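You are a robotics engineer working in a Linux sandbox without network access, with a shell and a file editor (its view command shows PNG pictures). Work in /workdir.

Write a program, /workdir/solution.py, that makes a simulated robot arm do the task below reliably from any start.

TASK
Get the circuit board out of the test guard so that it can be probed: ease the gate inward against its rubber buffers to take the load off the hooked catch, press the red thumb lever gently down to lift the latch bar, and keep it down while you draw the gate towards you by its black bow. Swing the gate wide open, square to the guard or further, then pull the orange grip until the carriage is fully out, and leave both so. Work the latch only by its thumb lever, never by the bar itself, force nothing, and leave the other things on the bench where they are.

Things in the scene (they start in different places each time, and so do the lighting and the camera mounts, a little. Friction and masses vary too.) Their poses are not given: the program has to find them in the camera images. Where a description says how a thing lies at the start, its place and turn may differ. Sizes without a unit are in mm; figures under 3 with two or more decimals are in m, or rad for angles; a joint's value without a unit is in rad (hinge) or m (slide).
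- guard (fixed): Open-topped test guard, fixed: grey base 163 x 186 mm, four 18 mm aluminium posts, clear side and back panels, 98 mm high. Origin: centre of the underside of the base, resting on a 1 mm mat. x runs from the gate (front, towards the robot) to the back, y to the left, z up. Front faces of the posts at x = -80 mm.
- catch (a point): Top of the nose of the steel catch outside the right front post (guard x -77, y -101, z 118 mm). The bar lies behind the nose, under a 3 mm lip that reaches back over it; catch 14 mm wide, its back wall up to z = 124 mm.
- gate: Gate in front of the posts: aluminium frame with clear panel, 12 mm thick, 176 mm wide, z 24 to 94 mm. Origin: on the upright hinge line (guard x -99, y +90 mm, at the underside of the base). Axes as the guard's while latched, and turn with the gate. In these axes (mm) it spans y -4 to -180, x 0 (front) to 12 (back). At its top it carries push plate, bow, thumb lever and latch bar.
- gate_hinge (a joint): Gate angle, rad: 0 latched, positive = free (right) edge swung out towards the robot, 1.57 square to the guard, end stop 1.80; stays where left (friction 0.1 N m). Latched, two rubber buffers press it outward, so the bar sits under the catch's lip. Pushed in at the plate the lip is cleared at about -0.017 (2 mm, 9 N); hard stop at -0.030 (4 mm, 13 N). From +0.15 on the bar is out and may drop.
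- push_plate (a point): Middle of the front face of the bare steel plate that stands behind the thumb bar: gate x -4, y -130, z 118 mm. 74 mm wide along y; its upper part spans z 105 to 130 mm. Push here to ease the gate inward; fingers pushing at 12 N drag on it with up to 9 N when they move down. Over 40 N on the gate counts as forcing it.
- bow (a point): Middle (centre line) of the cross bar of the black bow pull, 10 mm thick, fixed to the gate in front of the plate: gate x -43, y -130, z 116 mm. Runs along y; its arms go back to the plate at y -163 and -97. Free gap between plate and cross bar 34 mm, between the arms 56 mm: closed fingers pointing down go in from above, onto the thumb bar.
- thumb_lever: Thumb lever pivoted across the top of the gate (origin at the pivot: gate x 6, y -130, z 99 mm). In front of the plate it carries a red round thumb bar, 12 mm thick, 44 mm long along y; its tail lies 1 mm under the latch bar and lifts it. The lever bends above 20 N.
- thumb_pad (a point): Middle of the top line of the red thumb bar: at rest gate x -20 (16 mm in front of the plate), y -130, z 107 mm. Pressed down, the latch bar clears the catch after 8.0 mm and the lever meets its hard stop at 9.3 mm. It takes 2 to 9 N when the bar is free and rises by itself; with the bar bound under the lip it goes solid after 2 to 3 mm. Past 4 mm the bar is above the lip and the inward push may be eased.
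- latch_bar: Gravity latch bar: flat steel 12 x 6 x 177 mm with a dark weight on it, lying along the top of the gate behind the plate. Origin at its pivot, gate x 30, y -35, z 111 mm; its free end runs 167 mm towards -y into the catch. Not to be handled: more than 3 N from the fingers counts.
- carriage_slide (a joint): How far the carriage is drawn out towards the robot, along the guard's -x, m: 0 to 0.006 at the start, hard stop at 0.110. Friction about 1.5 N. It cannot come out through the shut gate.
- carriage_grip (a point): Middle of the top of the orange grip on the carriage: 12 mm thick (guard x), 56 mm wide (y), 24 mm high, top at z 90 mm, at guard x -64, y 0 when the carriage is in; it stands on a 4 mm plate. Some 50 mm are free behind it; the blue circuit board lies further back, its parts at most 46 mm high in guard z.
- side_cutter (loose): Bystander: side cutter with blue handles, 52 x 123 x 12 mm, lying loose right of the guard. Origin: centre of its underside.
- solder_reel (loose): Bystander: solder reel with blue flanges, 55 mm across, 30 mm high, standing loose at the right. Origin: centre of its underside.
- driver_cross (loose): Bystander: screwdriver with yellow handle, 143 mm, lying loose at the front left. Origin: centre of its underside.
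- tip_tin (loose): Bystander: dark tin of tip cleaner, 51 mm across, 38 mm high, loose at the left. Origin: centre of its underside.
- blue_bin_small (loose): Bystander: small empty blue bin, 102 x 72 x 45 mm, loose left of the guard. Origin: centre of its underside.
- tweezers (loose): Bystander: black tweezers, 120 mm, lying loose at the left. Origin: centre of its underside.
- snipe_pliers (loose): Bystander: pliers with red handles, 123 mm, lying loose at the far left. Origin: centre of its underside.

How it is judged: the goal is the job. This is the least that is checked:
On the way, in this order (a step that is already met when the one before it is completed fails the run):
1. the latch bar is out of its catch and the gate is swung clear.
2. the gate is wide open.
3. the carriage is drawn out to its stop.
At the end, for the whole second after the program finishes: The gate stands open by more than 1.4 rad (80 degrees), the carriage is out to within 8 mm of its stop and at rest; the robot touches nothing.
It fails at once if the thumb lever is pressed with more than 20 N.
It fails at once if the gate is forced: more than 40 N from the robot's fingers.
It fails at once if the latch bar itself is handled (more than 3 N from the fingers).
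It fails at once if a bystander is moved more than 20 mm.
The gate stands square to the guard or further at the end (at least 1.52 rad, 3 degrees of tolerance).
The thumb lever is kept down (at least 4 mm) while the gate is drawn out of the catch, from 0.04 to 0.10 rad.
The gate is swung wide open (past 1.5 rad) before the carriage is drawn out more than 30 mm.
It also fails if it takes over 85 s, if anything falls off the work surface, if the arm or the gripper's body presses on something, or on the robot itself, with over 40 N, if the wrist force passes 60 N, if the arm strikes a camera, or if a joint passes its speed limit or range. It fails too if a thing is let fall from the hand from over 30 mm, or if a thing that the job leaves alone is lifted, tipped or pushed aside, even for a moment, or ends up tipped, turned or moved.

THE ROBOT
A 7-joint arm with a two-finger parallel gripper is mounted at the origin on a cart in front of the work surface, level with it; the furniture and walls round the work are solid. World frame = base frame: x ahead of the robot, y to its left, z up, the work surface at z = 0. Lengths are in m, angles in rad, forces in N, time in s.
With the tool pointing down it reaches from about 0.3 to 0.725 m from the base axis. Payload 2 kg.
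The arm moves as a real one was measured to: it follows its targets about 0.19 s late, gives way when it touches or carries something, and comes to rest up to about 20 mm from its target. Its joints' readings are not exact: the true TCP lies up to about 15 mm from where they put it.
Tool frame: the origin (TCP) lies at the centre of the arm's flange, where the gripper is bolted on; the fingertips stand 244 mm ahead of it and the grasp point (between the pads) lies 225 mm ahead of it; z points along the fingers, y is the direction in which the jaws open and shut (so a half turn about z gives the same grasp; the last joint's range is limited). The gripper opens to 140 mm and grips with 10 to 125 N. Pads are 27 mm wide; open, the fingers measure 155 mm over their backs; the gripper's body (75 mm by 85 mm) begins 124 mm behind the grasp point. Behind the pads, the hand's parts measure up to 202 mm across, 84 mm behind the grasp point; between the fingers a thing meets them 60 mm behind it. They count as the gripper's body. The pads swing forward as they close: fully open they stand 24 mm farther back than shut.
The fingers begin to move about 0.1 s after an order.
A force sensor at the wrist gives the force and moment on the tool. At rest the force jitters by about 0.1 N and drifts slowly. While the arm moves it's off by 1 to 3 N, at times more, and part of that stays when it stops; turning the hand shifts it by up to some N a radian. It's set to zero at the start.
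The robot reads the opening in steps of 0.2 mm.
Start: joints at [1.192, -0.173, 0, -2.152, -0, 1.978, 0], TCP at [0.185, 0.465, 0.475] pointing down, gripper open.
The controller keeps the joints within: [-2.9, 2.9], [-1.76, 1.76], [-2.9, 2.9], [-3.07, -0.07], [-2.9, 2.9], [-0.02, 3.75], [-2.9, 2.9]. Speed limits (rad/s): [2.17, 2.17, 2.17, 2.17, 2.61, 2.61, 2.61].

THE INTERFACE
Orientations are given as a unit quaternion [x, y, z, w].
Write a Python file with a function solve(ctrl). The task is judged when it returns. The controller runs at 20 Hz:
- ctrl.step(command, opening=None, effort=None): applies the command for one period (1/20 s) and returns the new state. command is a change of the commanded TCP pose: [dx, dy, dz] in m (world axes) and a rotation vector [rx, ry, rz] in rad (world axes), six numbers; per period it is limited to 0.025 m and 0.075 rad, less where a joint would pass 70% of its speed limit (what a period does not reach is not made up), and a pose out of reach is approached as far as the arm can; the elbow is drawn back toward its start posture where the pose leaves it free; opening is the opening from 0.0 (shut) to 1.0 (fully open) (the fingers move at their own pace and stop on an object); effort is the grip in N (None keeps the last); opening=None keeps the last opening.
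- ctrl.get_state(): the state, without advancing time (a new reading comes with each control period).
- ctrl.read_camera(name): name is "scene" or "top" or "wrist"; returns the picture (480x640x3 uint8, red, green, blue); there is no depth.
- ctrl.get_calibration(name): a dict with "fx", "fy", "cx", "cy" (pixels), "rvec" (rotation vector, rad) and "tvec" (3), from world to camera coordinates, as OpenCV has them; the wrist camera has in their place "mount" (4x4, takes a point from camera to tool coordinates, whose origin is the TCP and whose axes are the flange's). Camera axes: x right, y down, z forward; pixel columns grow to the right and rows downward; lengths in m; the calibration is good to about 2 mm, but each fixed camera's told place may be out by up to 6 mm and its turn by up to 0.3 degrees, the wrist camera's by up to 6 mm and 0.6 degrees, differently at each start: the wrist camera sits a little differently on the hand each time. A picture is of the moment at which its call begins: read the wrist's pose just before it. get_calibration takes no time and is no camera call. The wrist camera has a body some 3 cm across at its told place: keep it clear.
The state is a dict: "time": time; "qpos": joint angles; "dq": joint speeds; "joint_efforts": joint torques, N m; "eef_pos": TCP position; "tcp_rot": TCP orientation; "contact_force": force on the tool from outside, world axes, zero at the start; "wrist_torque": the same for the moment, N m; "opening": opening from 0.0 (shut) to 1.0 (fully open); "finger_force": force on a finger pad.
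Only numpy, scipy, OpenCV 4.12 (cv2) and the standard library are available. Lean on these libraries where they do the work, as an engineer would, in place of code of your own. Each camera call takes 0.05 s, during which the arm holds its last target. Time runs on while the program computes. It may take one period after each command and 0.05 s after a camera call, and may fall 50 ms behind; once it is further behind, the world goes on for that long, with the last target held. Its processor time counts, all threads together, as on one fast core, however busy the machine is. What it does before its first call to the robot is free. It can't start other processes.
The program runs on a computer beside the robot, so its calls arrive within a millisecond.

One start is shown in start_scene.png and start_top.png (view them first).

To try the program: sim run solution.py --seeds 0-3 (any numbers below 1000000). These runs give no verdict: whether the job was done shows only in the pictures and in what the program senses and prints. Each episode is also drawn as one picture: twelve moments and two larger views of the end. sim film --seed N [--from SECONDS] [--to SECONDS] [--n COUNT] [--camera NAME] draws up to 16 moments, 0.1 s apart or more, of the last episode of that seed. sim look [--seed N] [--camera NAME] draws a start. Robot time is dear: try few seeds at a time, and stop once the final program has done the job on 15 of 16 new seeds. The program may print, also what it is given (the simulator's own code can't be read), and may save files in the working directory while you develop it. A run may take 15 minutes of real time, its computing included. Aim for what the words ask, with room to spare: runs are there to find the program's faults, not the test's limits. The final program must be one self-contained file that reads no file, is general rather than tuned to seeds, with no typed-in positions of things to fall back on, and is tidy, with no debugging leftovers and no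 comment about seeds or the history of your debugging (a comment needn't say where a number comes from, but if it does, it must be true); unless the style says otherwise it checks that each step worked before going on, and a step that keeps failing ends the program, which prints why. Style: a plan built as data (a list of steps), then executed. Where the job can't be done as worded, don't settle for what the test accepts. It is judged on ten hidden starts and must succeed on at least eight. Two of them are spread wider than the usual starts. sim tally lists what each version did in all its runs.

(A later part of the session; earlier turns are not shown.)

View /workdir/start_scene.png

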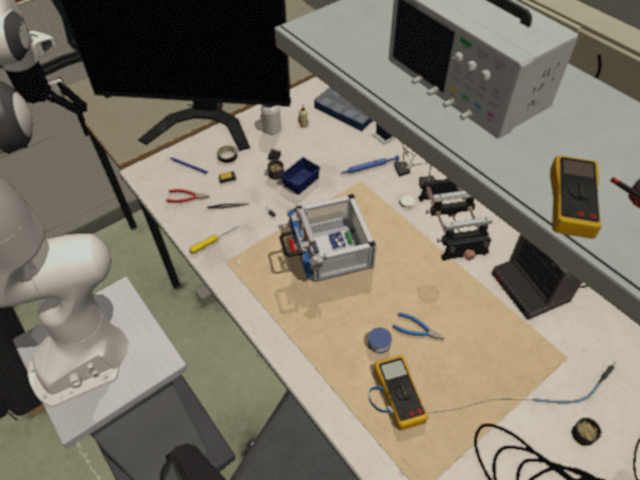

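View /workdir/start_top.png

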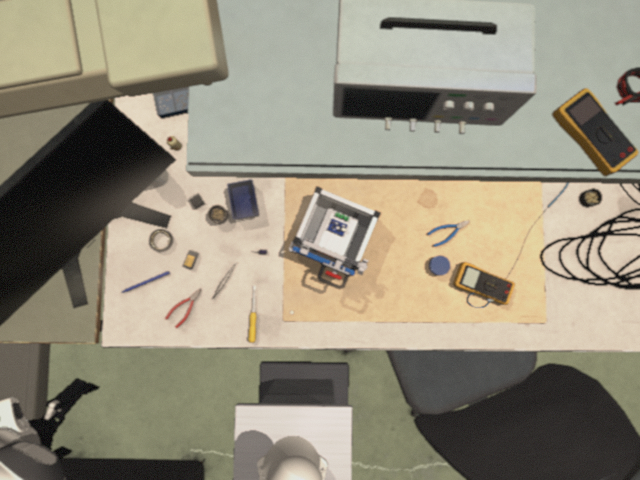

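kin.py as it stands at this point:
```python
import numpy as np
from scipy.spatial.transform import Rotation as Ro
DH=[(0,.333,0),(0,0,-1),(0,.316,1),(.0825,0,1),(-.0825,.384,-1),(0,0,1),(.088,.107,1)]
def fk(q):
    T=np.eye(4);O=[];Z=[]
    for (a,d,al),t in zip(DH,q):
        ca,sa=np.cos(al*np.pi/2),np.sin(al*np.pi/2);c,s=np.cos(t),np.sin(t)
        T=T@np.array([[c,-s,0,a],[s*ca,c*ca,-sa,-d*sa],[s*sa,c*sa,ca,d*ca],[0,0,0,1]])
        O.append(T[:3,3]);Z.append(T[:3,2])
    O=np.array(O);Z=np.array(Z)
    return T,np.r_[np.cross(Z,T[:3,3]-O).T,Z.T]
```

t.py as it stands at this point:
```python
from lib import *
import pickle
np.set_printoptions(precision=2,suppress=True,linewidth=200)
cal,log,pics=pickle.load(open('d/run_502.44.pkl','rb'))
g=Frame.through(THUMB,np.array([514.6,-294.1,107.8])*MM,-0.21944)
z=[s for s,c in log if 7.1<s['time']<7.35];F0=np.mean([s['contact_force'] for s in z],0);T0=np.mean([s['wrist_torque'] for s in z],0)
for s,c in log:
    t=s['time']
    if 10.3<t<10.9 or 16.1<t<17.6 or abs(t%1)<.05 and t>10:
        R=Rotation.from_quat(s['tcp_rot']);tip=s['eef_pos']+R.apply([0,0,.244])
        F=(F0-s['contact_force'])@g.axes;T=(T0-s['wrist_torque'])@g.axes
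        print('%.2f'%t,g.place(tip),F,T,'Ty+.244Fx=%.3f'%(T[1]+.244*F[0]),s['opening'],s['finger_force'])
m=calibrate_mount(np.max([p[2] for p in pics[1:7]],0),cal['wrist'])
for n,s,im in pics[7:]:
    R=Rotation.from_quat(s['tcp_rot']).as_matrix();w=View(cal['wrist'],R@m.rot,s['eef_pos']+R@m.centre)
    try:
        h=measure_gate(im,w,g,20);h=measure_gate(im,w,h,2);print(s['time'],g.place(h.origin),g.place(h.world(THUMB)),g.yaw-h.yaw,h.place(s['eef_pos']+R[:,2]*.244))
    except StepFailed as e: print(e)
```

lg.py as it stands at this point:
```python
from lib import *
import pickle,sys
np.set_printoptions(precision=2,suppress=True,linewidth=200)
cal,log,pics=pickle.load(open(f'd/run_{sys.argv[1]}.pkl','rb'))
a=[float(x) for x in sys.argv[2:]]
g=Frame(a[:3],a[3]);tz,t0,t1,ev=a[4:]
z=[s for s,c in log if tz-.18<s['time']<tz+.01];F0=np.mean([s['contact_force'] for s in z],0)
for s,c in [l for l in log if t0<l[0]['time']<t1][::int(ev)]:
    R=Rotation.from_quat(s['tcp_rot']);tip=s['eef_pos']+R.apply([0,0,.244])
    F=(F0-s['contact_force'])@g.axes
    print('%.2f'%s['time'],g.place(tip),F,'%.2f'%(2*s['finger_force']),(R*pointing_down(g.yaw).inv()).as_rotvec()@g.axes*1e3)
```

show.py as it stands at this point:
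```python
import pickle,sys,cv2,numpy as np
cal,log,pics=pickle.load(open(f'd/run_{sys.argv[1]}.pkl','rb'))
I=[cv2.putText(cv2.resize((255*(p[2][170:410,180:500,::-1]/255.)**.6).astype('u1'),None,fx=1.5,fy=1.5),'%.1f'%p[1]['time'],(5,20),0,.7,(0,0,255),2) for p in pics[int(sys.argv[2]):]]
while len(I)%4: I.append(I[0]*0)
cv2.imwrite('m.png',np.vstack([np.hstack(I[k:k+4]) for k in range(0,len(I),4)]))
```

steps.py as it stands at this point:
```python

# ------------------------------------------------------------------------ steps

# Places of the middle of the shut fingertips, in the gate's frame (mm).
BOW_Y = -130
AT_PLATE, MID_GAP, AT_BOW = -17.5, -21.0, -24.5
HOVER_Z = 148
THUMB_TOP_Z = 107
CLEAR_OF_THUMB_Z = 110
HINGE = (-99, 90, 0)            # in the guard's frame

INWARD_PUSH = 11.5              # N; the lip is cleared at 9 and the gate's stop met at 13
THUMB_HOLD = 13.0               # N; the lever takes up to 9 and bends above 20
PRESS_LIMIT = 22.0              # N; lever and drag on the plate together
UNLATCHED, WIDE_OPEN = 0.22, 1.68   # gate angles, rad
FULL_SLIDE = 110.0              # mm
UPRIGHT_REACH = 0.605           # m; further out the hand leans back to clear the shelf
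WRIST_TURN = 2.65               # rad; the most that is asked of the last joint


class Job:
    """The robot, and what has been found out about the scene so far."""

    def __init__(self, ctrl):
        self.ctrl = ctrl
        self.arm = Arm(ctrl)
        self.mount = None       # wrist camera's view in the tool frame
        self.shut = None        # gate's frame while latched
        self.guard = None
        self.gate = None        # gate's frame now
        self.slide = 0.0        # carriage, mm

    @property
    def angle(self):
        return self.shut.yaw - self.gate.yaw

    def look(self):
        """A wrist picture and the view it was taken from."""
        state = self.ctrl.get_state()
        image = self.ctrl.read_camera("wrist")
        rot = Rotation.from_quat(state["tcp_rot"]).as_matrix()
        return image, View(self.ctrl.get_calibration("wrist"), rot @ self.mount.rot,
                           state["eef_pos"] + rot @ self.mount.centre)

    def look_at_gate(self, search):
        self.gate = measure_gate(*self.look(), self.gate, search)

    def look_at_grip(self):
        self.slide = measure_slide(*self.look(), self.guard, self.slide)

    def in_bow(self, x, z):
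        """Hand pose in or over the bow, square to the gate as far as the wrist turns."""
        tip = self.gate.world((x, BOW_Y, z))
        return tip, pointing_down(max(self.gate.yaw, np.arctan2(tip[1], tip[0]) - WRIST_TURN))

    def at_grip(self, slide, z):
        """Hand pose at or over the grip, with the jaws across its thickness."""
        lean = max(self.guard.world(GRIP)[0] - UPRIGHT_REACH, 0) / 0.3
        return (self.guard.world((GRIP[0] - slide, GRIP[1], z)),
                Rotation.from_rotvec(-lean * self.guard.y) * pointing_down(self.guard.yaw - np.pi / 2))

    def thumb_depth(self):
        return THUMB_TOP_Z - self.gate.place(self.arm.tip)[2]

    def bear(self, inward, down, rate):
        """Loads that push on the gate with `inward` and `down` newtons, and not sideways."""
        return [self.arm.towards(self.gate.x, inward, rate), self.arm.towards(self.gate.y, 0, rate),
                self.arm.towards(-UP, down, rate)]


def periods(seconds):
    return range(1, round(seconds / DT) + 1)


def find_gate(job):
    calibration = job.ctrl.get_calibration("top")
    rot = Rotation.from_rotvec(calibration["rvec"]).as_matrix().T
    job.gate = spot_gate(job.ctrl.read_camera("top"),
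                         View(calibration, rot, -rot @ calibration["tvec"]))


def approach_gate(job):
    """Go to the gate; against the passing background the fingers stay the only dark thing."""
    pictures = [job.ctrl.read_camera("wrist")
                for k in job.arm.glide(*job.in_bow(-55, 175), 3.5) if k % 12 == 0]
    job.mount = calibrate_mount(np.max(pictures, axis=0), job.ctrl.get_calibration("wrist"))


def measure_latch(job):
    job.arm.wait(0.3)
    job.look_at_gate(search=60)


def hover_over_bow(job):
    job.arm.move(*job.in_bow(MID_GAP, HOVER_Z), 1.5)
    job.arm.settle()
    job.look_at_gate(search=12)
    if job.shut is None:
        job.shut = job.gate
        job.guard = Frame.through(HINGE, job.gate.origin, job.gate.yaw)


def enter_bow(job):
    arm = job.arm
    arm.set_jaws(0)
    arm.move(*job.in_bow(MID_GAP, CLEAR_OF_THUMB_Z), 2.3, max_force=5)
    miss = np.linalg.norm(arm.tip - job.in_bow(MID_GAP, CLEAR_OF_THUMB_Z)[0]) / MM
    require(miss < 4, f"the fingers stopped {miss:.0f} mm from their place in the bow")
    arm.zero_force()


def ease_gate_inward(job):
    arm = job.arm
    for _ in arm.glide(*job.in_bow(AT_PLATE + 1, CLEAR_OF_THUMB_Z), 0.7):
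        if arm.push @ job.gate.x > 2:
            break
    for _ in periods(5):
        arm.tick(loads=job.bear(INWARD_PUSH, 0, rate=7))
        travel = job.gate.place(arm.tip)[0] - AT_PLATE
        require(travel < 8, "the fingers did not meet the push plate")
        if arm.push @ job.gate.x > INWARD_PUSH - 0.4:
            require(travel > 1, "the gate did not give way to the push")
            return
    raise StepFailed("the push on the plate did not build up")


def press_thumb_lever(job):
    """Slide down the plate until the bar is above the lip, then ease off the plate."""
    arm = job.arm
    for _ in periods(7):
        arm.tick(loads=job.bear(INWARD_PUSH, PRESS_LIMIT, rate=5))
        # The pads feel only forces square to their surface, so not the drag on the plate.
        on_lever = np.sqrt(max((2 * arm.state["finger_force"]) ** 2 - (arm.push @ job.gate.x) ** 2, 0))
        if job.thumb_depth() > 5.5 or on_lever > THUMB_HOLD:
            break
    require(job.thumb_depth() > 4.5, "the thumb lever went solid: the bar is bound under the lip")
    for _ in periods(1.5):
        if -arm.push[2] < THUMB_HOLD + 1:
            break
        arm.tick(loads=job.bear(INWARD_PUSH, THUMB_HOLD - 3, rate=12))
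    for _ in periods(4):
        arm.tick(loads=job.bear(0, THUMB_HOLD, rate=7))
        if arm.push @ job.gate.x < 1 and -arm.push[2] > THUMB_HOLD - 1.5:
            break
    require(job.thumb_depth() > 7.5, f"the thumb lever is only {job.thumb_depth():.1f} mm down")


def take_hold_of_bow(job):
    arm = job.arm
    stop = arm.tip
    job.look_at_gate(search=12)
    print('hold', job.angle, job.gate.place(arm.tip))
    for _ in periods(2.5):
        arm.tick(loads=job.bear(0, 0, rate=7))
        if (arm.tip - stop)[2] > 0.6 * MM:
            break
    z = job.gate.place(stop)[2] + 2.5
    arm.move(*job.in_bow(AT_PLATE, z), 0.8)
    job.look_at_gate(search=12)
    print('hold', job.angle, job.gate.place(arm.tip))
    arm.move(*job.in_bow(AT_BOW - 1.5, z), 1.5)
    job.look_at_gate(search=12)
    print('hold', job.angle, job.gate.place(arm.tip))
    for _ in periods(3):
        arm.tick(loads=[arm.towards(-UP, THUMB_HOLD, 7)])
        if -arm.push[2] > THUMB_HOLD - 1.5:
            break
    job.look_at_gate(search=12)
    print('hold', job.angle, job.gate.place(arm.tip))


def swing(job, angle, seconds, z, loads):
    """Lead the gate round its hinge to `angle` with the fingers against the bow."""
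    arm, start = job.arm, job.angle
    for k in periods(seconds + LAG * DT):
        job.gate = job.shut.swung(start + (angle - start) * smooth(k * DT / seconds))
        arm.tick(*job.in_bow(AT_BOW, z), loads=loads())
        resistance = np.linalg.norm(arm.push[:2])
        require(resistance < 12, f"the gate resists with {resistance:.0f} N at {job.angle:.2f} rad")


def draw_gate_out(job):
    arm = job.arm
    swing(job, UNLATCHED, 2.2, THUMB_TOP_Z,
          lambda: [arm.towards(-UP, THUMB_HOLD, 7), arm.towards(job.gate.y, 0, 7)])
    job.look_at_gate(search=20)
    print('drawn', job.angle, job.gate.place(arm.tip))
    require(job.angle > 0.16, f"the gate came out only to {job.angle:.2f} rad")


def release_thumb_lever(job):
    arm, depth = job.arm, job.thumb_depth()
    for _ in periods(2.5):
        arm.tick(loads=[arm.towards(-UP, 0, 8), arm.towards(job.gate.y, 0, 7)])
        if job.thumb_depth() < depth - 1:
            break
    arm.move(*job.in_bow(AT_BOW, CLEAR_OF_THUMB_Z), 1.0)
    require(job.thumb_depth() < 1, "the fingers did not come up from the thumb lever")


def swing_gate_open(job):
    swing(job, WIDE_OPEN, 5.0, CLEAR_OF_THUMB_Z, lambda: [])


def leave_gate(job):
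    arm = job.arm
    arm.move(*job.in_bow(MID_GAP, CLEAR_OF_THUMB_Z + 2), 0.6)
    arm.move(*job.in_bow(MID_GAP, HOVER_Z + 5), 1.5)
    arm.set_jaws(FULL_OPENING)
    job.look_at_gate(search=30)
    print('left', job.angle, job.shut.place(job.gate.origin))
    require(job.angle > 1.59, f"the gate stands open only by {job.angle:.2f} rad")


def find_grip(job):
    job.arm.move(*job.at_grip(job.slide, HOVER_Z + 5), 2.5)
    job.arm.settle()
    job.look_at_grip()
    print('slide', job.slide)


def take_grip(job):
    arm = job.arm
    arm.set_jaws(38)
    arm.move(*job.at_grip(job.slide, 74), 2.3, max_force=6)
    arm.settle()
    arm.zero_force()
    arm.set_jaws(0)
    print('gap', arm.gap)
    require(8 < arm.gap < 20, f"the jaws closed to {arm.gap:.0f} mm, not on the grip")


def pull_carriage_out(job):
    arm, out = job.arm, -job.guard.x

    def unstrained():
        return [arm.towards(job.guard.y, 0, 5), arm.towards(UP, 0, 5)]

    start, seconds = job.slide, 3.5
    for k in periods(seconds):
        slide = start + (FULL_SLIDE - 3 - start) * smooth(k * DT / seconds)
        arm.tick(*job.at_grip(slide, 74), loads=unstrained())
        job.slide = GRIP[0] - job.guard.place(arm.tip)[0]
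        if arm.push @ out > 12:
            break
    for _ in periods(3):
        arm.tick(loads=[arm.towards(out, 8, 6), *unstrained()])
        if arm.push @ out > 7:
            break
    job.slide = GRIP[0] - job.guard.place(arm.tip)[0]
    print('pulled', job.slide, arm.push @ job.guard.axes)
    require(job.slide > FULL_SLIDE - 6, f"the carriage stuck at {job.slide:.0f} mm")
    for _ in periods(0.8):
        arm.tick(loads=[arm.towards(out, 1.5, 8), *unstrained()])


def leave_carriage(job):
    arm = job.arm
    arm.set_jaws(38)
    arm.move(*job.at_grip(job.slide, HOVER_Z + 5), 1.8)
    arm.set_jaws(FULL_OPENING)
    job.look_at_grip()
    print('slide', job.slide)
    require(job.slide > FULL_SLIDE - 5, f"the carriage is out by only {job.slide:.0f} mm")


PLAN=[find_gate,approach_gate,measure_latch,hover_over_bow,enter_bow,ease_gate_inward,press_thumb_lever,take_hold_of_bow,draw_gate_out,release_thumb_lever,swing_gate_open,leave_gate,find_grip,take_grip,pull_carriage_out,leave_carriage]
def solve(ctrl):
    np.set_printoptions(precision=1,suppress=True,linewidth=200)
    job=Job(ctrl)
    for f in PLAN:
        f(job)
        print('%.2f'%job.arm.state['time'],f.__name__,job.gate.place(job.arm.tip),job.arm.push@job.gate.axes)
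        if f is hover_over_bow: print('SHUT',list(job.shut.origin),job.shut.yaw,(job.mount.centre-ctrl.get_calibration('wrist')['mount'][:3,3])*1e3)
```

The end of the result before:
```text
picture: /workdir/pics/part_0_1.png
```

```bash
cd /workdir; cat > model.py <<'E'
import numpy as np
from scipy.spatial.transform import Rotation as Ro
from kin import fk,DH
MS=[4.97,.65,3.23,3.59,1.23,1.67,.74]
CM=[(0,0,-.05),(0,-.03,0),(.028,.039,-.067),(-.053,.104,.027),(-.012,.041,-.038),(.06,-.014,-.01),(.01,0,-.045)]
def mass(q):
    T=np.eye(4);O=[];Z=[];M=np.eye(7)*.1
    for i,((a,d,al),t) in enumerate(zip(DH,q)):
        ca,sa=np.cos(al*np.pi/2),np.sin(al*np.pi/2);c,s=np.cos(t),np.sin(t)
        T=T@np.array([[c,-s,0,a],[s*ca,c*ca,-sa,-d*sa],[s*sa,c*sa,ca,d*ca],[0,0,0,1]])
        O.append(T[:3,3]);Z.append(T[:3,2])
        for m,cm,I in [(MS[i],CM[i],.02 if i<5 else .005)]+([(1.2,(0,0,.08),.004)] if i==6 else []):
            p=T[:3,:3]@cm+T[:3,3];Jv=np.zeros((3,7));Jw=np.zeros((3,7))
            Jv[:,:i+1]=np.cross(Z,p-np.array(O)).T;Jw[:,:i+1]=np.array(Z).T
            M+=m*Jv.T@Jv+I*Jw.T@Jw
    return M
class Model:
    def __init__(s,gate,place,mu=1.05,thumb=3,fs=1,seed=0,zb=0):
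        s.rng=np.random.default_rng(seed);s.G=gate;s.mu=mu;s.ft=thumb;s.zb=zb
        q=np.array([0,.2,0,-2,0,2.2,0.]);R=Ro.from_euler('xz',[np.pi,gate.yaw]);p=gate.world(place)+[0,0,.244]
        for i in range(30):
            T,J=fk(q);q=q+np.linalg.pinv(J)@np.r_[p-T[:3,3],(R*Ro.from_matrix(T[:3,:3]).inv()).as_rotvec()]
        s.q=q;s.qt=q.copy();s.v=np.zeros(7);s.Mi=np.linalg.inv(mass(q));s.fr=np.array([.35,1.25,.5,1.05,.8,.65,.5])*fs*s.rng.uniform(.85,1.15,7)
        s.b=np.zeros(7);s.t=0;s.F=np.zeros(3);s.Fn=0;s.g=0;s.gv=0;s.hb=0;s.fb=np.zeros(2);s.tb=np.zeros(2);s.passed=False;s.old=s.qt.copy();s.peak=0;s.lev=0;s.rec=[];s.vmax=0;s.cleared=False;s.depth=0
    def get_state(s):
        T,J=fk(s.q)
        return dict(time=s.t,qpos=s.q.copy(),eef_pos=T[:3,3],tcp_rot=Ro.from_matrix(T[:3,:3]).as_quat(),contact_force=s.F+s.rng.normal(0,.12,3),opening=0.,finger_force=s.Fn/2)
    def step(s,c,o=None,e=None):
        s.qt=s.qt+np.linalg.pinv(fk(s.qt)[1])@c
        T,J=fk(s.q);L=T[:3,2]*.244;Jt=s.G.axes.T@(J[:3]+np.cross(J[3:].T,L).T);P0=s.G.place(T[:3,3]+L);q0=s.q.copy()
        K=np.diag([40,30,50,25,35,25,10.])+J.T@np.diag([400]*3+[15]*3)@J
        D=np.diag([4,6,5,5,3,2,1.])+J.T@np.diag([37]*3+[2]*3)@J
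        h=.0005;s.hist=getattr(s,'hist',[s.qt]*2)[1:]+[s.qt]
        for i in range(100):
            P=P0+Jt@(s.q-q0)*1e3;V=Jt@s.v*1e3
            N=max(0,15*(P[0]+17.5-s.g)+ (.1*(V[0]-s.gv) if P[0]+17.5>s.g else 0))
            s.fb+=25*V[1:]*h;n=np.linalg.norm(s.fb)
            if n>s.mu*N: s.fb*=s.mu*N/n
            d=s.depth=107+s.zb-P[2]
            if d>3.3 and s.g>2: s.passed=True
            if d<2.8: s.passed=False
            s.cleared=d>8
            stop=9.3 if (s.passed or s.g>2.1) else 2.8
            lev=max(0,min(s.ft,max(0,(d-.5)*15))+(max(0,25*(d-stop)-.15*V[2]) if d>stop else 0))
            s.tb+=25*(V[:2]-[s.gv,0])*h;n=np.linalg.norm(s.tb)
            if n>s.mu*lev: s.tb*=s.mu*lev/n
            lo=-99 if s.cleared else (1.5 if s.passed else 0)
            s.hb=np.clip(s.hb+20*s.gv*h,-.8,.8)
            s.gv+=h*1e3/.4*(N+s.tb[0]-max(0,4.3+2.2*s.g)-s.hb-50*max(0,s.g-3.6)+30*max(0,lo-s.g)-.05*s.gv);s.g+=s.gv*h
            F=np.array([-N-s.tb[0],-s.fb[0]-s.tb[1],lev-s.fb[1]])
            tau=K@(s.hist[0]-s.q)-D@s.v+Jt.T@F
            vf=s.v+h*s.Mi@tau
            for it in range(2):
                s.b=np.clip(s.b+.6*(vf-h*s.Mi@s.b)/(h*np.diag(s.Mi)),-s.fr,s.fr)
            s.v=vf-h*s.Mi@s.b;s.q=s.q+h*s.v
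            s.lev+=(lev-s.lev)*h/.02;s.peak=max(s.peak,s.lev)
            if d>0: s.vmax=max(s.vmax,-V[2])
        s.t+=.05;s.F=s.G.axes@F;s.Fn=np.hypot(N,lev);s.rec.append((s.t,*P,s.g,*(-F),lev))
        return s.get_state()
E
cat > t.py <<'E'
import sys
exec(''.join(open(f).read() for f in('head.py','arm.py','steps.py')))
from model import Model
np.set_printoptions(precision=2,suppress=True,linewidth=200)
g=Frame([0.59308,-0.008618,0.0083415],-0.20325)
m=Model(g,(-21,-130,118),zb=1)
job=Job(m);job.gate=job.shut=g;job.arm.move(*job.in_bow(MID_GAP,110),1);job.arm.zero_force()
try:
    ease_gate_inward(job);press_thumb_lever(job)
except StepFailed as e: print(e)
print(np.array(m.rec)[30::2]);print(m.peak,m.vmax)
E
time python3 t.py
```

```text
[[   1.55  -21.11 -130.34  110.1    -0.13   -0.     -0.     -0.      0.  ]
 [   1.65  -21.11 -130.34  110.1    -0.13   -0.     -0.     -0.      0.  ]
 [   1.75  -21.13 -130.33  110.02   -0.13   -0.      0.     -0.      0.  ]
 [   1.85  -20.81 -130.25  109.88   -0.13   -0.      0.     -0.      0.  ]
 [   1.95  -19.69 -130.15  109.84   -0.13   -0.      0.     -0.      0.  ]
 [   2.05  -18.13 -130.21  109.84   -0.13   -0.     -0.     -0.      0.  ]
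 [   2.15  -17.44 -130.26  109.65   -0.08    2.1    -0.15   -2.11    0.  ]
 [   2.25  -17.41 -130.26  109.68   -0.08    2.44   -0.16   -1.44    0.  ]
 [   2.35  -17.39 -130.25  109.7    -0.07    2.74   -0.05   -0.9     0.  ]
 [   2.45  -17.36 -130.25  109.72   -0.06    3.06    0.03   -0.25    0.  ]
 [   2.55  -17.33 -130.25  109.75   -0.05    3.35    0.05    0.36    0.  ]
 [   2.65  -17.31 -130.25  109.77   -0.05    3.59    0.12    0.86    0.  ]
 [   2.75  -17.29 -130.24  109.79   -0.04    3.82    0.19    1.32    0.  ]
 [   2.85  -17.26 -130.24  109.79   -0.03    4.12    0.2     1.47    0.  ]
 [   2.95  -17.17 -130.25  109.77   -0.      5.07    0.12    0.88    0.  ]
 [   3.05  -17.03 -130.25  109.77    0.11    5.43   -0.01    0.92    0.  ]
 [   3.15  -16.7  -130.26  109.76    0.39    6.11   -0.08    0.68    0.  ]
 [   3.25  -16.28 -130.25  109.75    0.76    6.93   -0.02    0.38    0.  ]
 [   3.35  -15.84 -130.25  109.74    1.15    7.79   -0.04    0.15    0.  ]
 [   3.45  -15.39 -130.25  109.73    1.54    8.65   -0.05   -0.06    0.  ]
 [   3.55  -14.95 -130.26  109.72    1.92    9.49   -0.22   -0.2     0.  ]
 [   3.65  -14.55 -130.26  109.72    2.27   10.22   -0.18   -0.35    0.  ]
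 [   3.75  -14.24 -130.26  109.71    2.54   10.79   -0.09   -0.44    0.  ]
 [   3.85  -14.02 -130.25  109.71    2.73   11.18   -0.07   -0.52    0.  ]
 [   3.95  -13.93 -130.26  109.69    2.81   11.28   -0.11   -1.13    0.  ]
 [   4.05  -13.93 -130.26  109.67    2.81   11.3    -0.19   -1.62    0.  ]
 [   4.15  -13.91 -130.26  109.65    2.83   11.35   -0.32   -2.06    0.  ]
 [   4.25  -13.91 -130.26  109.63    2.83   11.29   -0.2    -2.44    0.  ]
 [   4.35  -13.92 -130.26  109.62    2.83   11.24   -0.17   -2.77    0.  ]
 [   4.45  -13.93 -130.26  109.61    2.83   11.19   -0.14   -3.18    0.  ]
 [   4.55  -13.93 -130.26  109.59    2.83   11.13   -0.09   -3.6     0.  ]
 [   4.65  -13.93 -130.26  109.57    2.83   11.19   -0.08   -4.04    0.  ]
 [   4.75  -13.91 -130.26  109.55    2.84   11.34   -0.11   -4.58    0.  ]
 [   4.85  -13.9  -130.25  109.53    2.85   11.38   -0.05   -5.03    0.  ]
 [   4.95  -13.86 -130.25  109.51    2.87   11.44   -0.03   -5.56    0.  ]
 [   5.05  -13.85 -130.25  109.49    2.88   11.45   -0.01   -6.      0.  ]
 [   5.15  -13.85 -130.25  109.47    2.88   11.44   -0.03   -6.49    0.  ]
 [   5.25  -13.86 -130.25  109.46    2.88   11.38   -0.03   -6.86    0.  ]
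 [   5.35  -13.87 -130.25  109.44    2.88   11.32   -0.04   -7.3     0.  ]
 [   5.45  -13.87 -130.25  109.42    2.88   11.26   -0.05   -7.74    0.  ]
 [   5.55  -13.88 -130.25  109.41    2.87   11.21   -0.02   -8.18    0.  ]
 [   5.65  -13.88 -130.25  109.39    2.87   11.2    -0.01   -8.63    0.  ]
 [   5.75  -13.87 -130.25  109.37    2.88   11.28   -0.02   -9.12    0.  ]
 [   5.85  -13.87 -130.26  109.35    2.88   11.33   -0.08   -9.6     0.  ]
 [   5.95  -13.86 -130.25  109.33    2.88   11.37   -0.05  -10.06    0.  ]
 [   6.05  -13.86 -130.25  109.31    2.88   11.43   -0.05  -10.57    0.  ]
 [   6.15  -13.86 -130.25  109.29    2.88   11.42   -0.06  -11.01    0.  ]
 [   6.25  -13.85 -130.25  109.27    2.89   11.46   -0.06  -11.5     0.  ]
 [   6.35  -13.85 -130.25  109.25    2.89   11.47   -0.06  -11.98    0.  ]
 [   6.45  -13.88 -130.26  109.15    2.88   11.08   -0.08  -11.63    0.  ]
 [   6.55  -14.01 -130.26  108.48    2.82    9.94   -0.05  -10.43    0.  ]
 [   6.65  -14.32 -130.25  107.13    2.56    9.23   -0.05  -12.67    3.  ]
 [   6.75  -14.25 -130.25  107.08    2.61   10.25    0.12  -12.26    3.  ]
 [   6.85  -14.21 -130.25  107.09    2.64   10.75   -0.02  -12.04    3.  ]
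 [   6.95  -14.2  -130.25  107.09    2.65   10.93   -0.07  -11.93    3.  ]
 [   7.05  -14.15 -130.26  107.1     2.69   11.03   -0.16  -11.66    3.  ]
 [   7.15  -14.09 -130.25  107.08    2.75   11.2    -0.11  -12.13    3.  ]
 [   7.25  -14.01 -130.25  107.06    2.83   11.35   -0.04  -12.8     3.  ]
 [   7.35  -13.97 -130.25  107.04    2.87   11.43    0.05  -13.31    3.  ]
 [   7.45  -13.94 -130.25  107.      2.89   11.43    0.05  -13.52    3.  ]
 [   7.55  -13.95 -130.25  106.72    2.88   11.29    0.04  -13.46    3.  ]
 [   7.65  -13.96 -130.25  106.03    2.88   11.21   -0.01  -13.43    3.  ]
 [   7.75  -13.96 -130.25  105.03    2.88   11.16   -0.03  -13.41    3.  ]
 [   7.85  -13.96 -130.25  103.9     2.88   11.11   -0.05  -13.38    3.  ]
 [   7.95  -13.97 -130.25  102.79    2.87   11.     -0.05  -13.33    3.  ]
 [   8.05  -13.98 -130.25  101.8     2.87   10.98   -0.04  -13.31    3.  ]
 [   8.15  -13.98 -130.25  100.92    2.87   10.94    0.01  -13.3     3.  ]
 [   8.25  -14.04 -130.26  100.11    2.83   10.14   -0.12  -12.99    3.  ]
 [   8.35  -14.12 -130.26   99.42    2.76    9.52   -0.24  -12.73    3.  ]
 [   8.45  -14.44 -130.26   98.81    2.46    8.81   -0.25  -12.45    3.  ]
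 [   8.55  -14.48 -130.26   98.61    2.41    9.35   -0.17  -14.82    5.33]
 [   8.65  -14.48 -130.26   98.61    2.4     9.32   -0.17  -14.9     5.37]
 [   8.75  -14.49 -130.26   98.6     2.4     9.15   -0.16  -15.2     5.62]
 [   8.85  -14.51 -130.26   98.59    2.39    8.98   -0.14  -15.38    5.87]
 [   8.95  -14.52 -130.26   98.58    2.38    8.82   -0.14  -15.55    6.1 ]
 [   9.05  -14.65 -130.25   98.59    2.26    8.35    0.14  -15.03    5.85]
 [   9.15  -15.   -130.25   98.6     1.93    7.58    0.1   -14.37    5.52]
 [   9.25  -15.38 -130.26   98.61    1.57    6.8     0.03  -13.89    5.27]
 [   9.35  -15.74 -130.25   98.61    1.23    6.07    0.09  -13.63    5.28]
 [   9.45  -16.09 -130.25   98.61    0.89    5.32    0.14  -13.37    5.31]
 [   9.55  -16.45 -130.25   98.6     0.55    4.57    0.16  -13.21    5.45]
 [   9.65  -16.82 -130.25   98.59    0.21    3.82    0.16  -13.08    5.62]
 [   9.75  -17.18 -130.25   98.59   -0.14    3.06    0.16  -13.01    5.84]
 [   9.85  -17.54 -130.25   98.58   -0.48    2.32    0.13  -12.91    6.04]
 [   9.95  -17.82 -130.25   98.56   -0.74    1.8     0.12  -13.07    6.39]
 [  10.05  -18.02 -130.25   98.56   -0.93    1.39    0.17  -13.05    6.53]
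 [  10.15  -18.17 -130.25   98.55   -1.08    1.09    0.14  -13.07    6.67]]
6.746631342044843 16.75571413484426

real	0m3.286s
user	0m3.563s
sys	0m0.189s
```

```bash
cd /workdir; python3 - <<'E'
s=open('model.py').read()
s=s.replace("            if n>s.mu*N: s.fb*=s.mu*N/n\n","            mu=s.mu*(1+.12*np.exp(-abs(V[2])/2))\n            if n>mu*N: s.fb*=mu*N/n\n")
open('model.py','w').write(s)
E
cat > t.py <<'E'
import os;os.environ['OMP_NUM_THREADS']=os.environ['OPENBLAS_NUM_THREADS']='1'
import sys
exec(''.join(open(f).read() for f in('head.py','arm.py','steps.py')))
from model import Model
from multiprocessing import Pool
np.set_printoptions(precision=2,suppress=True,linewidth=200)
def press(job,N0,nr,zr,spin,b,c):
    arm=job.arm;last=job.thumb_depth();N=N0;lean=0
    for _ in periods(8):
        d=job.thumb_depth();v=(d-last)/DT;last=d
        N=min(N+nr*DT,15)
        x=arm.towards(job.gate.x,N,7);x=(x[0],max(x[1],0)+c*v) if nr or c else x
        z=arm.towards(-UP,26,zr);z=(z[0],z[1]-b*v)
        lean=min(lean+spin*DT,.25)
        arm.tick(rot=Rotation.from_rotvec(-lean*job.gate.y)*pointing_down(job.gate.yaw),loads=[x,z,arm.towards(job.gate.y,0,5)])
        if job.ctrl.depth>5.5: break
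    for _ in periods(1):
        arm.tick(loads=job.bear(INWARD_PUSH, THUMB_HOLD - 3, rate=12))
def run(a):
    par,k=a;r=np.random.default_rng(k)
    g=Frame([r.uniform(.45,.61),r.uniform(-.15,.1),0],r.uniform(-.6,.25))
    m=Model(g,(-21,-130,116),mu=r.uniform(.6,1.1),thumb=r.uniform(2,9),fs=r.uniform(.8,1.2),seed=k)
    job=Job(m);job.gate=job.shut=g;job.arm.move(*job.in_bow(MID_GAP,109),.6);job.arm.zero_force()
    ease_gate_inward(job);k0=len(m.rec);press(job,*par)
    R=np.array(m.rec)[k0:-20]
    return m.depth>4,R[:,4].min(),m.vmax,m.peak,R[:,5].max(),-R[:,7].min(),len(R)*DT
if __name__=='__main__':
  with Pool(4) as p:
    for par in [(11.5,0,5,0,0,0),(11.5,.8,5,0,0,0),(11.5,.8,5,0,.6,0),(11.5,.8,5,0,.6,.6),(13,.4,5,0,.6,.6),(11.5,.5,5,0,1,1),(12,0,5,.05,0,0)]:
        A=np.array(p.map(run,[(par,k) for k in range(16)]),float)
        print(par,'ok',A[:,0].sum(),'gmin',A[:,1].min().round(2),'v,peak,N,Fz,T mean',A[:,2:].mean(0),'max',A[:,2:].max(0),flush=True)
E
time python3 t.py
```

```text
(11.5, 0, 5, 0, 0, 0) ok 16.0 gmin 2.19 v,peak,N,Fz,T mean [14.89  5.35 11.91 14.75  4.52] max [28.4   8.91 12.34 20.04  5.9 ]
(11.5, 0.8, 5, 0, 0, 0) ok 16.0 gmin 2.68 v,peak,N,Fz,T mean [15.99  5.35 15.11 17.03  4.94] max [31.82  8.91 16.45 24.58  6.65]
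(11.5, 0.8, 5, 0, 0.6, 0) ok 16.0 gmin 2.68 v,peak,N,Fz,T mean [15.    5.35 15.74 17.59  5.98] max [27.53  8.91 17.52 24.57  7.7 ]
(11.5, 0.8, 5, 0, 0.6, 0.6) ok 15.0 gmin 2.68 v,peak,N,Fz,T mean [15.5   5.35 18.02 18.77  6.19] max [26.54  8.91 19.49 26.58  8.  ]
(13, 0.4, 5, 0, 0.6, 0.6) ok 15.0 gmin 2.68 v,peak,N,Fz,T mean [15.8   5.35 18.25 19.01  6.25] max [26.36  8.91 20.13 26.26  8.  ]
(11.5, 0.5, 5, 0, 1, 1) ok 14.0 gmin 2.68 v,peak,N,Fz,T mean [14.72  5.34 19.81 19.67  7.03] max [19.83  8.91 22.03 26.67  8.  ]
(12, 0, 5, 0.05, 0, 0) ok 16.0 gmin 2.68 v,peak,N,Fz,T mean [17.45  5.35 13.57 15.14  3.47] max [22.07  8.91 14.85 20.27  4.4 ]

real	1m16.871s
user	4m52.070s
sys	0m0.236s
```

```bash
cd /workdir; cat > t.py <<'E'
import os;os.environ['OMP_NUM_THREADS']=os.environ['OPENBLAS_NUM_THREADS']='1'
import sys
exec(''.join(open(f).read() for f in('head.py','arm.py','steps.py')))
from model import Model
from multiprocessing import Pool
np.set_printoptions(precision=2,suppress=True,linewidth=200)
def press(job,N0,nr,zr,spin,cap):
    arm=job.arm;N=N0;lean=0
    for _ in periods(8):
        N=N+nr*DT
        x=arm.towards(job.gate.x,N,7);x=(x[0],max(x[1],0))
        lean=min(lean+spin*DT,cap)
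        arm.tick(rot=Rotation.from_rotvec(-lean*job.gate.y)*pointing_down(job.gate.yaw),loads=[x,arm.towards(-UP,27,zr),arm.towards(job.gate.y,0,5)])
        if job.thumb_depth()>5: break
    t=arm.state['time']
    for _ in periods(1.5):
        if -arm.push[2] < THUMB_HOLD + 1: break
        arm.tick(loads=job.bear(N0, THUMB_HOLD - 3, rate=12))
    for _ in periods(4):
        arm.tick(loads=job.bear(0, THUMB_HOLD, rate=7))
        if arm.push @ job.gate.x < 1 and -arm.push[2] > THUMB_HOLD - 1.5: break
    return t
def run(a):
    par,k=a;r=np.random.default_rng(k)
    g=Frame([r.uniform(.45,.61),r.uniform(-.15,.1),0],r.uniform(-.6,.25))
    m=Model(g,(-21,-130,116),mu=r.uniform(.6,1.1),thumb=r.uniform(2,9),fs=r.uniform(.8,1.2),seed=k,zb=r.uniform(-1,1))
    job=Job(m);job.gate=job.shut=g;job.arm.move(*job.in_bow(MID_GAP,109),.6);job.arm.zero_force()
    ease_gate_inward(job);k0=len(m.rec);t0=m.t;t=press(job,*par)
    R=np.array(m.rec)[k0:round(t/DT)]
    return m.depth>9,R[:,4].min(),m.vmax,m.peak,R[:,5].max(),-R[:,7].min(),t-t0,m.t-t
if __name__=='__main__':
  with Pool(4) as p:
    for par in [(12.5,.2,6,0,0),(12,0,6,.05,.2),(11.5,0,6,.07,.2)]:
        A=np.array(p.map(run,[(par,k) for k in range(40)]),float)
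        print(par,'ok',A[:,0].sum(),'gmin',A[:,1].min().round(2),'v,peak,N,Fz,T mean',A[:,2:].mean(0),'max',A[:,2:].max(0),flush=True)
E
time python3 t.py
```

```text
(12.5, 0.2, 6, 0, 0) ok 29.0 gmin 2.61 v,peak,N,Fz,T mean [19.02  9.05 13.93 16.37  4.03  2.89] max [29.79 14.93 14.95 22.03  5.25  4.7 ]
(12, 0, 6, 0.05, 0.2) ok 29.0 gmin 2.61 v,peak,N,Fz,T mean [23.03  9.7  15.25 17.24  3.21  2.7 ] max [40.63 13.64 20.71 24.48  4.1   3.9 ]
(11.5, 0, 6, 0.07, 0.2) ok 29.0 gmin 2.41 v,peak,N,Fz,T mean [23.77  9.69 15.82 17.3   3.51  3.04] max [40.28 15.25 22.52 25.63  5.    4.95]

real	2m10.537s
user	7m23.361s
sys	0m0.456s
```

```bash
cd /workdir; python3 - <<'E'
s=open('steps.py').read()
a=s.index('def press_thumb_lever');b=s.index('def take_hold_of_bow')
s=s[:a]+'''def press_thumb_lever(job):
    """Slide down the plate until the bar is above the lip.

    The inward push only ever grows meanwhile.  That keeps the wrist joints at the edge
    of sliding, so the push does not sag when the fingers break loose.
    """
    arm = job.arm
    for k in periods(7):
        inward, rate = arm.towards(job.gate.x, INWARD_PUSH + 0.2 * k * DT, 7)
        arm.tick(loads=[(inward, max(rate, 0)), arm.towards(job.gate.y, 0, 7),
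                        arm.towards(-UP, PRESS_LIMIT, 6)])
        # The pads feel only forces square to their surface, so not the drag on the plate.
        squares = (2 * arm.state["finger_force"]) ** 2 - (arm.push @ inward) ** 2
        if job.thumb_depth() > 5 or squares > THUMB_HOLD ** 2:
            break
    require(job.thumb_depth() > 4, "the thumb lever went solid: the bar is bound under the lip")
    for _ in periods(1.5):
        if -arm.push[2] < THUMB_HOLD + 1:
            break
        arm.tick(loads=job.bear(INWARD_PUSH, THUMB_HOLD - 3, rate=12))


def ease_off_plate(job):
    """Without the drag on the plate, the holding force takes the lever to its stop."""
    arm = job.arm
    for _ in periods(5):
        arm.tick(loads=job.bear(0, THUMB_HOLD, rate=7))
        if arm.push @ job.gate.x < 1 and -arm.push[2] > THUMB_HOLD - 1 and job.thumb_depth() > 7.5:
            return
    raise StepFailed(f"the thumb lever is only {job.thumb_depth():.1f} mm down")


'''+s[b:]
s=s.replace("INWARD_PUSH = 11.5 ","INWARD_PUSH = 12.5 ").replace("PRESS_LIMIT = 22.0","PRESS_LIMIT = 26.0").replace("press_thumb_lever,take","press_thumb_lever,ease_off_plate,take")
open('steps.py','w').write(s)
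E
cat head.py arm.py > lib.py; cat head.py arm.py steps.py wrap.py > dev.py; sim run dev.py --seeds 1
```

```text
seed 1: stopped at 23.39 s: the program stopped with an error, or used up its computing time (23.39 s, 0.09 s of it while the program computed)
  peaks (forces smoothed over 0.04 s; joint_speed as a share of its limit): {'wrist_N': 19.54, 'joint_speed': 0.25}
  printed:
    Traceback (most recent call last):
      File "/workdir/dev.py", line 652, in solve
        try: _solve(P())
             ~~~~~~^^^^^
      File "/workdir/dev.py", line 637, in solve
        f(job)
        ~^^^^^
      File "/workdir/dev.py", line 527, in take_hold_of_bow
        job.look_at_gate(search=12)
        ~~~~~~~~~~~~~~~~^^^^^^^^^^^
      File "/workdir/dev.py", line 400, in look_at_gate
        self.gate = measure_gate(*self.look(), self.gate, search)
                    ~~~~~~~~~~~~^^^^^^^^^^^^^^^^^^^^^^^^^^^^^^^^^
      File "/workdir/dev.py", line 201, in measure_gate
        require(share > 0.7, f"only {share:.0%} of the bow's outline is in the wrist picture")
        ~~~~~~~^^^^^^^^^^^^^^^^^^^^^^^^^^^^^^^^^^^^^^^^^^^^^^^^^^^^^^^^^^^^^^^^^^^^^^^^^^^^^^^
      File "/workdir/dev.py", line 26, in require
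        raise StepFailed(complaint)
    program.StepFailed: only 68% of the bow's outline is in the wrist picture
    0.00 find_gate [-481.9  366.8  229.3] [0. 0. 0.]
    4.05 approach_gate [ -54.1 -131.9  174.4] [2.5 0.  0.1]
    4.35 measure_latch [ -66.1 -113.7  165.9] [ 2.7 -0.3  0. ]
    7.84 hover_over_bow [ -20.2 -129.9  148.7] [ 2.3 -0.  -0.3]
    SHUT [np.float64(0.5930793958829438), np.float64(-0.008617531824419586), np.float64(0.008341547552240092)] -0.203251297279579 [-3.9 -4.1  2.1]
    11.39 enter_bow [ -21. -130.  110.] [-0.3 -0.   0. ]
    13.94 ease_gate_inward [ -14.4 -130.1  110.2] [12.2 -0.2 -0.3]
    16.89 press_thumb_lever [ -15.2 -130.2  101.3] [ 10.8  -0.1 -10.5]
    18.99 ease_off_plate [ -20.1 -129.9   97.8] [  0.9   0.1 -13.1]
    hold 0.012112843494691994 [ -17.6 -131.2   98.4]
    hold 0.015131947197711715 [ -17.6 -131.2   99.3]
    log 92577
seed 1 drawn, picture: /workdir/pics/film_6_1.png
1 run
```

```bash
cd /workdir; python3 lg.py 92577 0.59308 -0.008618 0.0083415 -0.20325 11.39 15.5 24 2;python3 show.py 92577 -4
```

View /workdir/m.png

```text
15.54 [ -14.17 -130.13  109.89] [13.35  0.03 -8.98] 13.05 [ 0.02 -0.58  0.36]
15.64 [ -14.19 -130.13  109.86] [13.56  0.02 -9.61] 13.10 [ 0.04 -0.52  0.35]
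15.74 [ -14.18 -130.13  109.85] [ 13.48  -0.09 -10.06] 13.09 [ 0.04 -0.51  0.29]
15.84 [ -14.2  -130.12  109.81] [ 13.47   0.12 -10.58] 13.09 [ 0.06 -0.45  0.11]
15.94 [ -14.21 -130.11  109.77] [ 13.23   0.05 -11.34] 12.89 [ 0.08 -0.37  0.1 ]
16.04 [ -14.21 -130.12  109.76] [ 13.56   0.   -11.54] 12.95 [ 0.11 -0.37  0.07]
16.14 [ -14.22 -130.12  109.74] [ 13.49  -0.01 -12.14] 12.94 [ 0.14 -0.33  0.05]
16.24 [ -14.24 -130.12  109.72] [ 13.6   -0.01 -13.03] 12.97 [ 0.11 -0.27  0.1 ]
16.34 [ -14.24 -130.14  109.7 ] [ 13.43   0.05 -13.28] 12.99 [ 0.02 -0.24  0.2 ]
16.44 [ -14.25 -130.12  109.67] [ 13.44   0.01 -13.8 ] 12.99 [ 0.   -0.19  0.25]
16.54 [ -14.26 -130.12  109.65] [ 13.67   0.08 -14.69] 13.06 [ 0.03 -0.15  0.24]
16.64 [ -14.47 -130.13  109.11] [ 10.24   0.04 -10.97] 10.19 [0.04 0.8  0.22]
16.74 [ -15.55 -130.15  105.88] [ 9.13 -0.11 -9.66] 9.10 [ 0.04  6.11 -0.32]
16.84 [ -15.5  -130.18  102.36] [ 10.34  -0.07 -10.25] 10.73 [-0.12  8.56 -0.85]
16.94 [ -14.91 -130.22  101.  ] [ 11.86  -0.06 -11.76] 11.89 [-0.16  7.92 -0.9 ]
17.04 [ -14.73 -130.23  100.94] [ 12.45   0.28 -12.55] 12.13 [-0.06  7.24 -0.92]
17.14 [ -14.8  -130.23  100.79] [ 11.36   0.04 -11.65] 11.30 [ 0.05  7.25 -1.  ]
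17.24 [ -14.99 -130.25   99.6 ] [10.   -0.25 -9.73] 9.68 [ 0.04  5.98 -1.05]
17.34 [ -15.2  -130.19   98.31] [ 11.2    0.29 -13.84] 15.13 [-0.    4.53 -0.95]
17.44 [ -15.23 -130.2    98.3 ] [ 10.64   0.02 -14.04] 14.97 [ 0.01  4.57 -1.  ]
17.54 [ -15.3  -130.19   98.27] [ 10.14  -0.07 -14.29] 14.64 [ 0.02  4.67 -0.97]
17.64 [ -15.39 -130.19   98.26] [  9.37  -0.08 -13.93] 14.09 [ 0.04  4.73 -0.99]
17.74 [ -15.72 -130.18   98.25] [  8.65  -0.37 -13.52] 13.29 [ 0.09  4.95 -1.01]
17.84 [ -16.   -130.17   98.22] [  8.01  -0.33 -13.38] 12.66 [ 0.11  4.7  -1.02]
17.94 [ -16.36 -130.14   98.15] [  7.34  -0.13 -13.8 ] 13.07 [ 0.14  4.37 -1.  ]
18.04 [ -16.74 -130.12   98.09] [  6.8   -0.11 -13.32] 13.15 [ 0.17  3.94 -1.01]
18.14 [ -17.12 -130.1    98.02] [  5.97   0.17 -13.39] 13.33 [ 0.2   3.59 -1.01]
18.24 [ -17.47 -130.11   97.99] [  5.23   0.08 -13.3 ] 12.88 [ 0.21  3.29 -1.04]
18.34 [ -17.82 -130.07   97.95] [  4.52  -0.02 -13.34] 12.99 [ 0.25  3.14 -1.04]
18.44 [ -18.18 -130.06   97.92] [  4.2    0.01 -13.54] 13.03 [ 0.27  3.08 -1.03]
18.54 [ -18.54 -130.03   97.88] [  3.58   0.04 -13.43] 13.08 [ 0.31  3.06 -1.02]
18.64 [ -18.91 -130.01   97.85] [  2.73   0.11 -13.3 ] 12.98 [ 0.33  3.05 -1.03]
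18.74 [ -19.29 -129.99   97.83] [  2.3    0.12 -13.15] 12.95 [ 0.36  3.   -1.01]
18.84 [ -19.65 -129.97   97.81] [  1.78  -0.   -13.07] 12.79 [ 0.39  2.87 -1.01]
18.94 [ -19.97 -129.95   97.77] [  1.16   0.3  -13.15] 12.71 [ 0.33  2.64 -0.9 ]
19.09 [ -20.26 -129.91   97.77] [  0.73   0.32 -13.  ] 12.51 [ 0.15  1.96 -0.61]
19.19 [ -20.33 -129.92   97.77] [  0.63   0.18 -12.69] 12.12 [ 0.13  1.5  -0.59]
19.29 [ -20.39 -129.92   97.82] [  0.47   0.1  -11.94] 11.48 [ 0.14  1.44 -0.61]
19.39 [ -20.39 -129.91   97.83] [  0.41   0.15 -11.44] 10.97 [ 0.14  1.41 -0.59]
19.49 [ -20.38 -129.93   97.87] [  0.34   0.11 -11.03] 10.44 [ 0.14  1.36 -0.62]
19.59 [ -20.38 -129.93   97.9 ] [  0.47   0.36 -10.3 ] 9.81 [ 0.15  1.31 -0.63]
19.69 [ -20.43 -129.93   97.94] [ 0.52  0.34 -9.91] 9.19 [ 0.16  1.28 -0.63]
19.79 [ -20.49 -129.93   97.98] [ 0.35  0.21 -8.83] 8.51 [ 0.18  1.25 -0.64]
19.89 [ -20.57 -129.94   98.01] [ 0.36 -0.05 -8.09] 7.82 [ 0.18  1.26 -0.67]
19.99 [ -20.62 -129.95   98.07] [ 0.22  0.16 -7.56] 7.12 [ 0.13  1.2  -0.6 ]
20.09 [ -20.69 -129.96   98.11] [ 0.08 -0.02 -6.73] 6.44 [ 0.06  1.19 -0.52]
20.19 [ -20.74 -129.97   98.15] [ 0.22  0.01 -6.01] 5.78 [ 0.06  1.15 -0.52]
20.29 [ -20.77 -130.     98.19] [ 0.2  -0.06 -5.39] 5.16 [ 0.06  1.12 -0.56]
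20.39 [ -20.78 -129.99   98.24] [-0.01 -0.04 -4.93] 4.55 [ 0.09  1.05 -0.59]
20.49 [ -20.78 -129.98   98.31] [ 0.14 -0.05 -4.35] 4.16 [ 0.12  0.94 -0.58]
20.59 [ -20.77 -129.98   98.44] [ 0.09  0.22 -3.79] 3.64 [ 0.11  0.73 -0.54]
20.69 [ -20.73 -129.97   98.56] [ 0.31  0.32 -3.3 ] 3.30 [ 0.05  0.53 -0.46]
20.79 [ -20.74 -129.96   98.55] [ 0.4   0.05 -3.58] 3.41 [-0.03  0.55 -0.31]
20.89 [ -20.74 -129.94   98.55] [ 0.44  0.38 -3.33] 3.40 [-0.03  0.54 -0.95]
20.99 [ -20.75 -129.92   98.54] [ 0.17  0.31 -3.21] 3.39 [-0.17  0.58 -4.05]
21.09 [ -20.74 -129.88   98.56] [ 0.22  0.55 -3.25] 3.27 [-0.56  0.56 -7.13]
21.19 [ -20.71 -129.85   98.62] [ 0.29  0.66 -3.16] 3.09 [-0.69  0.44 -9.3 ]
21.29 [ -20.69 -129.82   98.68] [ 0.32  0.78 -3.01] 2.94 [-0.68  0.34 -9.76]
21.39 [ -20.65 -129.8    98.76] [ 0.67  1.03 -2.88] 2.78 [-0.67  0.2  -9.74]
21.49 [ -20.63 -129.77   98.82] [ 0.96  1.08 -2.76] 2.70 [ -0.66   0.08 -10.41]
21.59 [ -20.6  -129.74   98.87] [ 0.81  1.16 -2.89] 2.67 [ -0.67  -0.   -12.08]
21.74 [ -20.57 -129.71   98.95] [ 1.4   1.38 -2.79] 2.66 [ -0.66  -0.14 -13.8 ]
21.84 [ -20.57 -129.68   99.08] [ 1.36  1.38 -2.84] 2.65 [ -0.64  -0.25 -13.8 ]
21.94 [ -20.53 -129.62   99.53] [ 0.69  1.41 -1.36] 0.96 [ -0.62  -0.65 -13.68]
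22.04 [ -20.51 -129.32   99.58] [ 0.32  1.46 -0.98] 1.13 [ -0.54  -0.73 -13.19]
22.14 [ -20.49 -129.28   99.63] [ 0.45  1.35 -0.77] 1.18 [ -0.54  -0.82 -13.09]
22.24 [ -20.7  -129.26   99.79] [-0.36  1.47 -1.02] 0.95 [ -0.53  -0.92 -13.06]
22.34 [ -21.2  -129.06  100.28] [-0.56  0.95 -1.11] 0.89 [ -0.42  -1.38 -12.8 ]
22.44 [ -22.06 -128.48  100.86] [-0.72  0.66 -1.12] 0.85 [ -0.23  -1.72 -11.9 ]
22.54 [ -23.41 -127.96  101.17] [-0.55  0.15 -1.29] 0.83 [ -0.02  -1.38 -11.14]
22.64 [ -24.96 -127.75  101.22] [-0.37  0.28 -1.45] 0.98 [  0.12  -0.5  -11.3 ]
22.74 [ -26.29 -127.69  101.22] [-0.83  0.24 -1.06] 1.01 [  0.21   0.29 -12.89]
22.84 [ -27.23 -127.66  101.22] [-0.97 -0.12 -1.49] 1.10 [  0.29   0.63 -13.92]
22.94 [ -27.46 -127.66  101.16] [-1.11 -0.47 -1.46] 1.16 [  0.29  -0.43 -13.94]
23.04 [ -27.56 -127.69  100.85] [-0.85 -0.42 -1.48] 1.20 [  0.28  -1.14 -13.99]
23.14 [ -27.91 -127.74  100.49] [-1.13 -0.56 -1.76] 1.45 [  0.29  -0.62 -14.1 ]
23.24 [ -28.   -127.76  100.44] [-1.13 -0.54 -1.63] 1.27 [  0.29  -0.48 -14.14]
23.34 [ -28.12 -127.75  100.45] [-0.95 -0.59 -1.37] 1.49 [  0.3   -0.42 -14.13]
```

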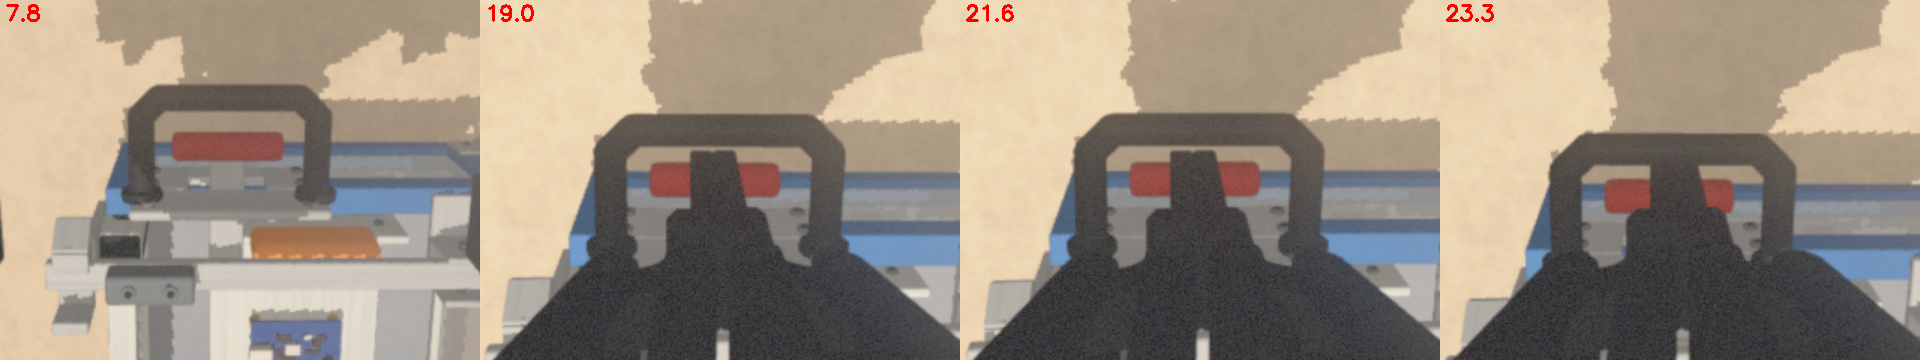

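```bash
cd /workdir; sed -i 's/1+.12\*np.exp(-abs(V\[2\])\/2)/1+.2*np.exp(-abs(V[2])\/4)/' model.py; python3 - <<'E'
s=open('t.py').read()
s=s.replace("[(12.5,.2,6,0,0),(12,0,6,.05,.2),(11.5,0,6,.07,.2)]","[(12.5,.2,6,0,0),(12.5,0,6,.01,.2),(12.5,0,6,.02,.2),(12.5,0,6,.035,.2)]").replace("range(40)","range(24)").replace("mu=r.uniform(.6,1.1)","mu=r.uniform(.8,1.)")
s=s.replace("THUMB_HOLD - 1.5: break","THUMB_HOLD - 1 and job.thumb_depth()>8: break").replace("m.depth>9,R[:,4].min(),","m.depth>8,R[:,4].min(),R[:,5].min(),")
s=s.replace("x=(x[0],max(x[1],0))","x=(x[0],max(x[1],0)) if not spin else x").replace("'max',","'Nmin',A[:,2].min(),'max',")
open('t.py','w').write(s)
E
time python3 t.py
```

```text
(12.5, 0.2, 6, 0, 0) ok 20.0 gmin 2.69 v,peak,N,Fz,T mean [10.12 27.48  8.74 14.23 17.7   4.17  3.47] Nmin 9.211552897675919 max [12.14 38.46 14.07 15.72 23.31  5.15  5.3 ]
(12.5, 0, 6, 0.01, 0.2) ok 18.0 gmin 3.13 v,peak,N,Fz,T mean [11.01 21.37  9.7  13.83 17.35  3.75  3.34] Nmin 10.79986636842888 max [11.24 29.54 13.17 14.77 20.83  4.35  4.95]
(12.5, 0, 6, 0.02, 0.2) ok 18.0 gmin 3.13 v,peak,N,Fz,T mean [11.09 22.81  9.23 14.06 17.29  3.44  3.2 ] Nmin 10.641644573253132 max [11.64 34.11 14.17 14.78 20.6   4.    4.7 ]
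(12.5, 0, 6, 0.035, 0.2) ok 18.0 gmin 3.14 v,peak,N,Fz,T mean [11.16 23.41  9.46 14.26 17.32  3.3   3.15] Nmin 10.750484409450083 max [11.76 27.15 13.67 15.38 20.94  3.85  4.7 ]

real	1m58.318s
user	7m15.979s
sys	0m0.458s
```

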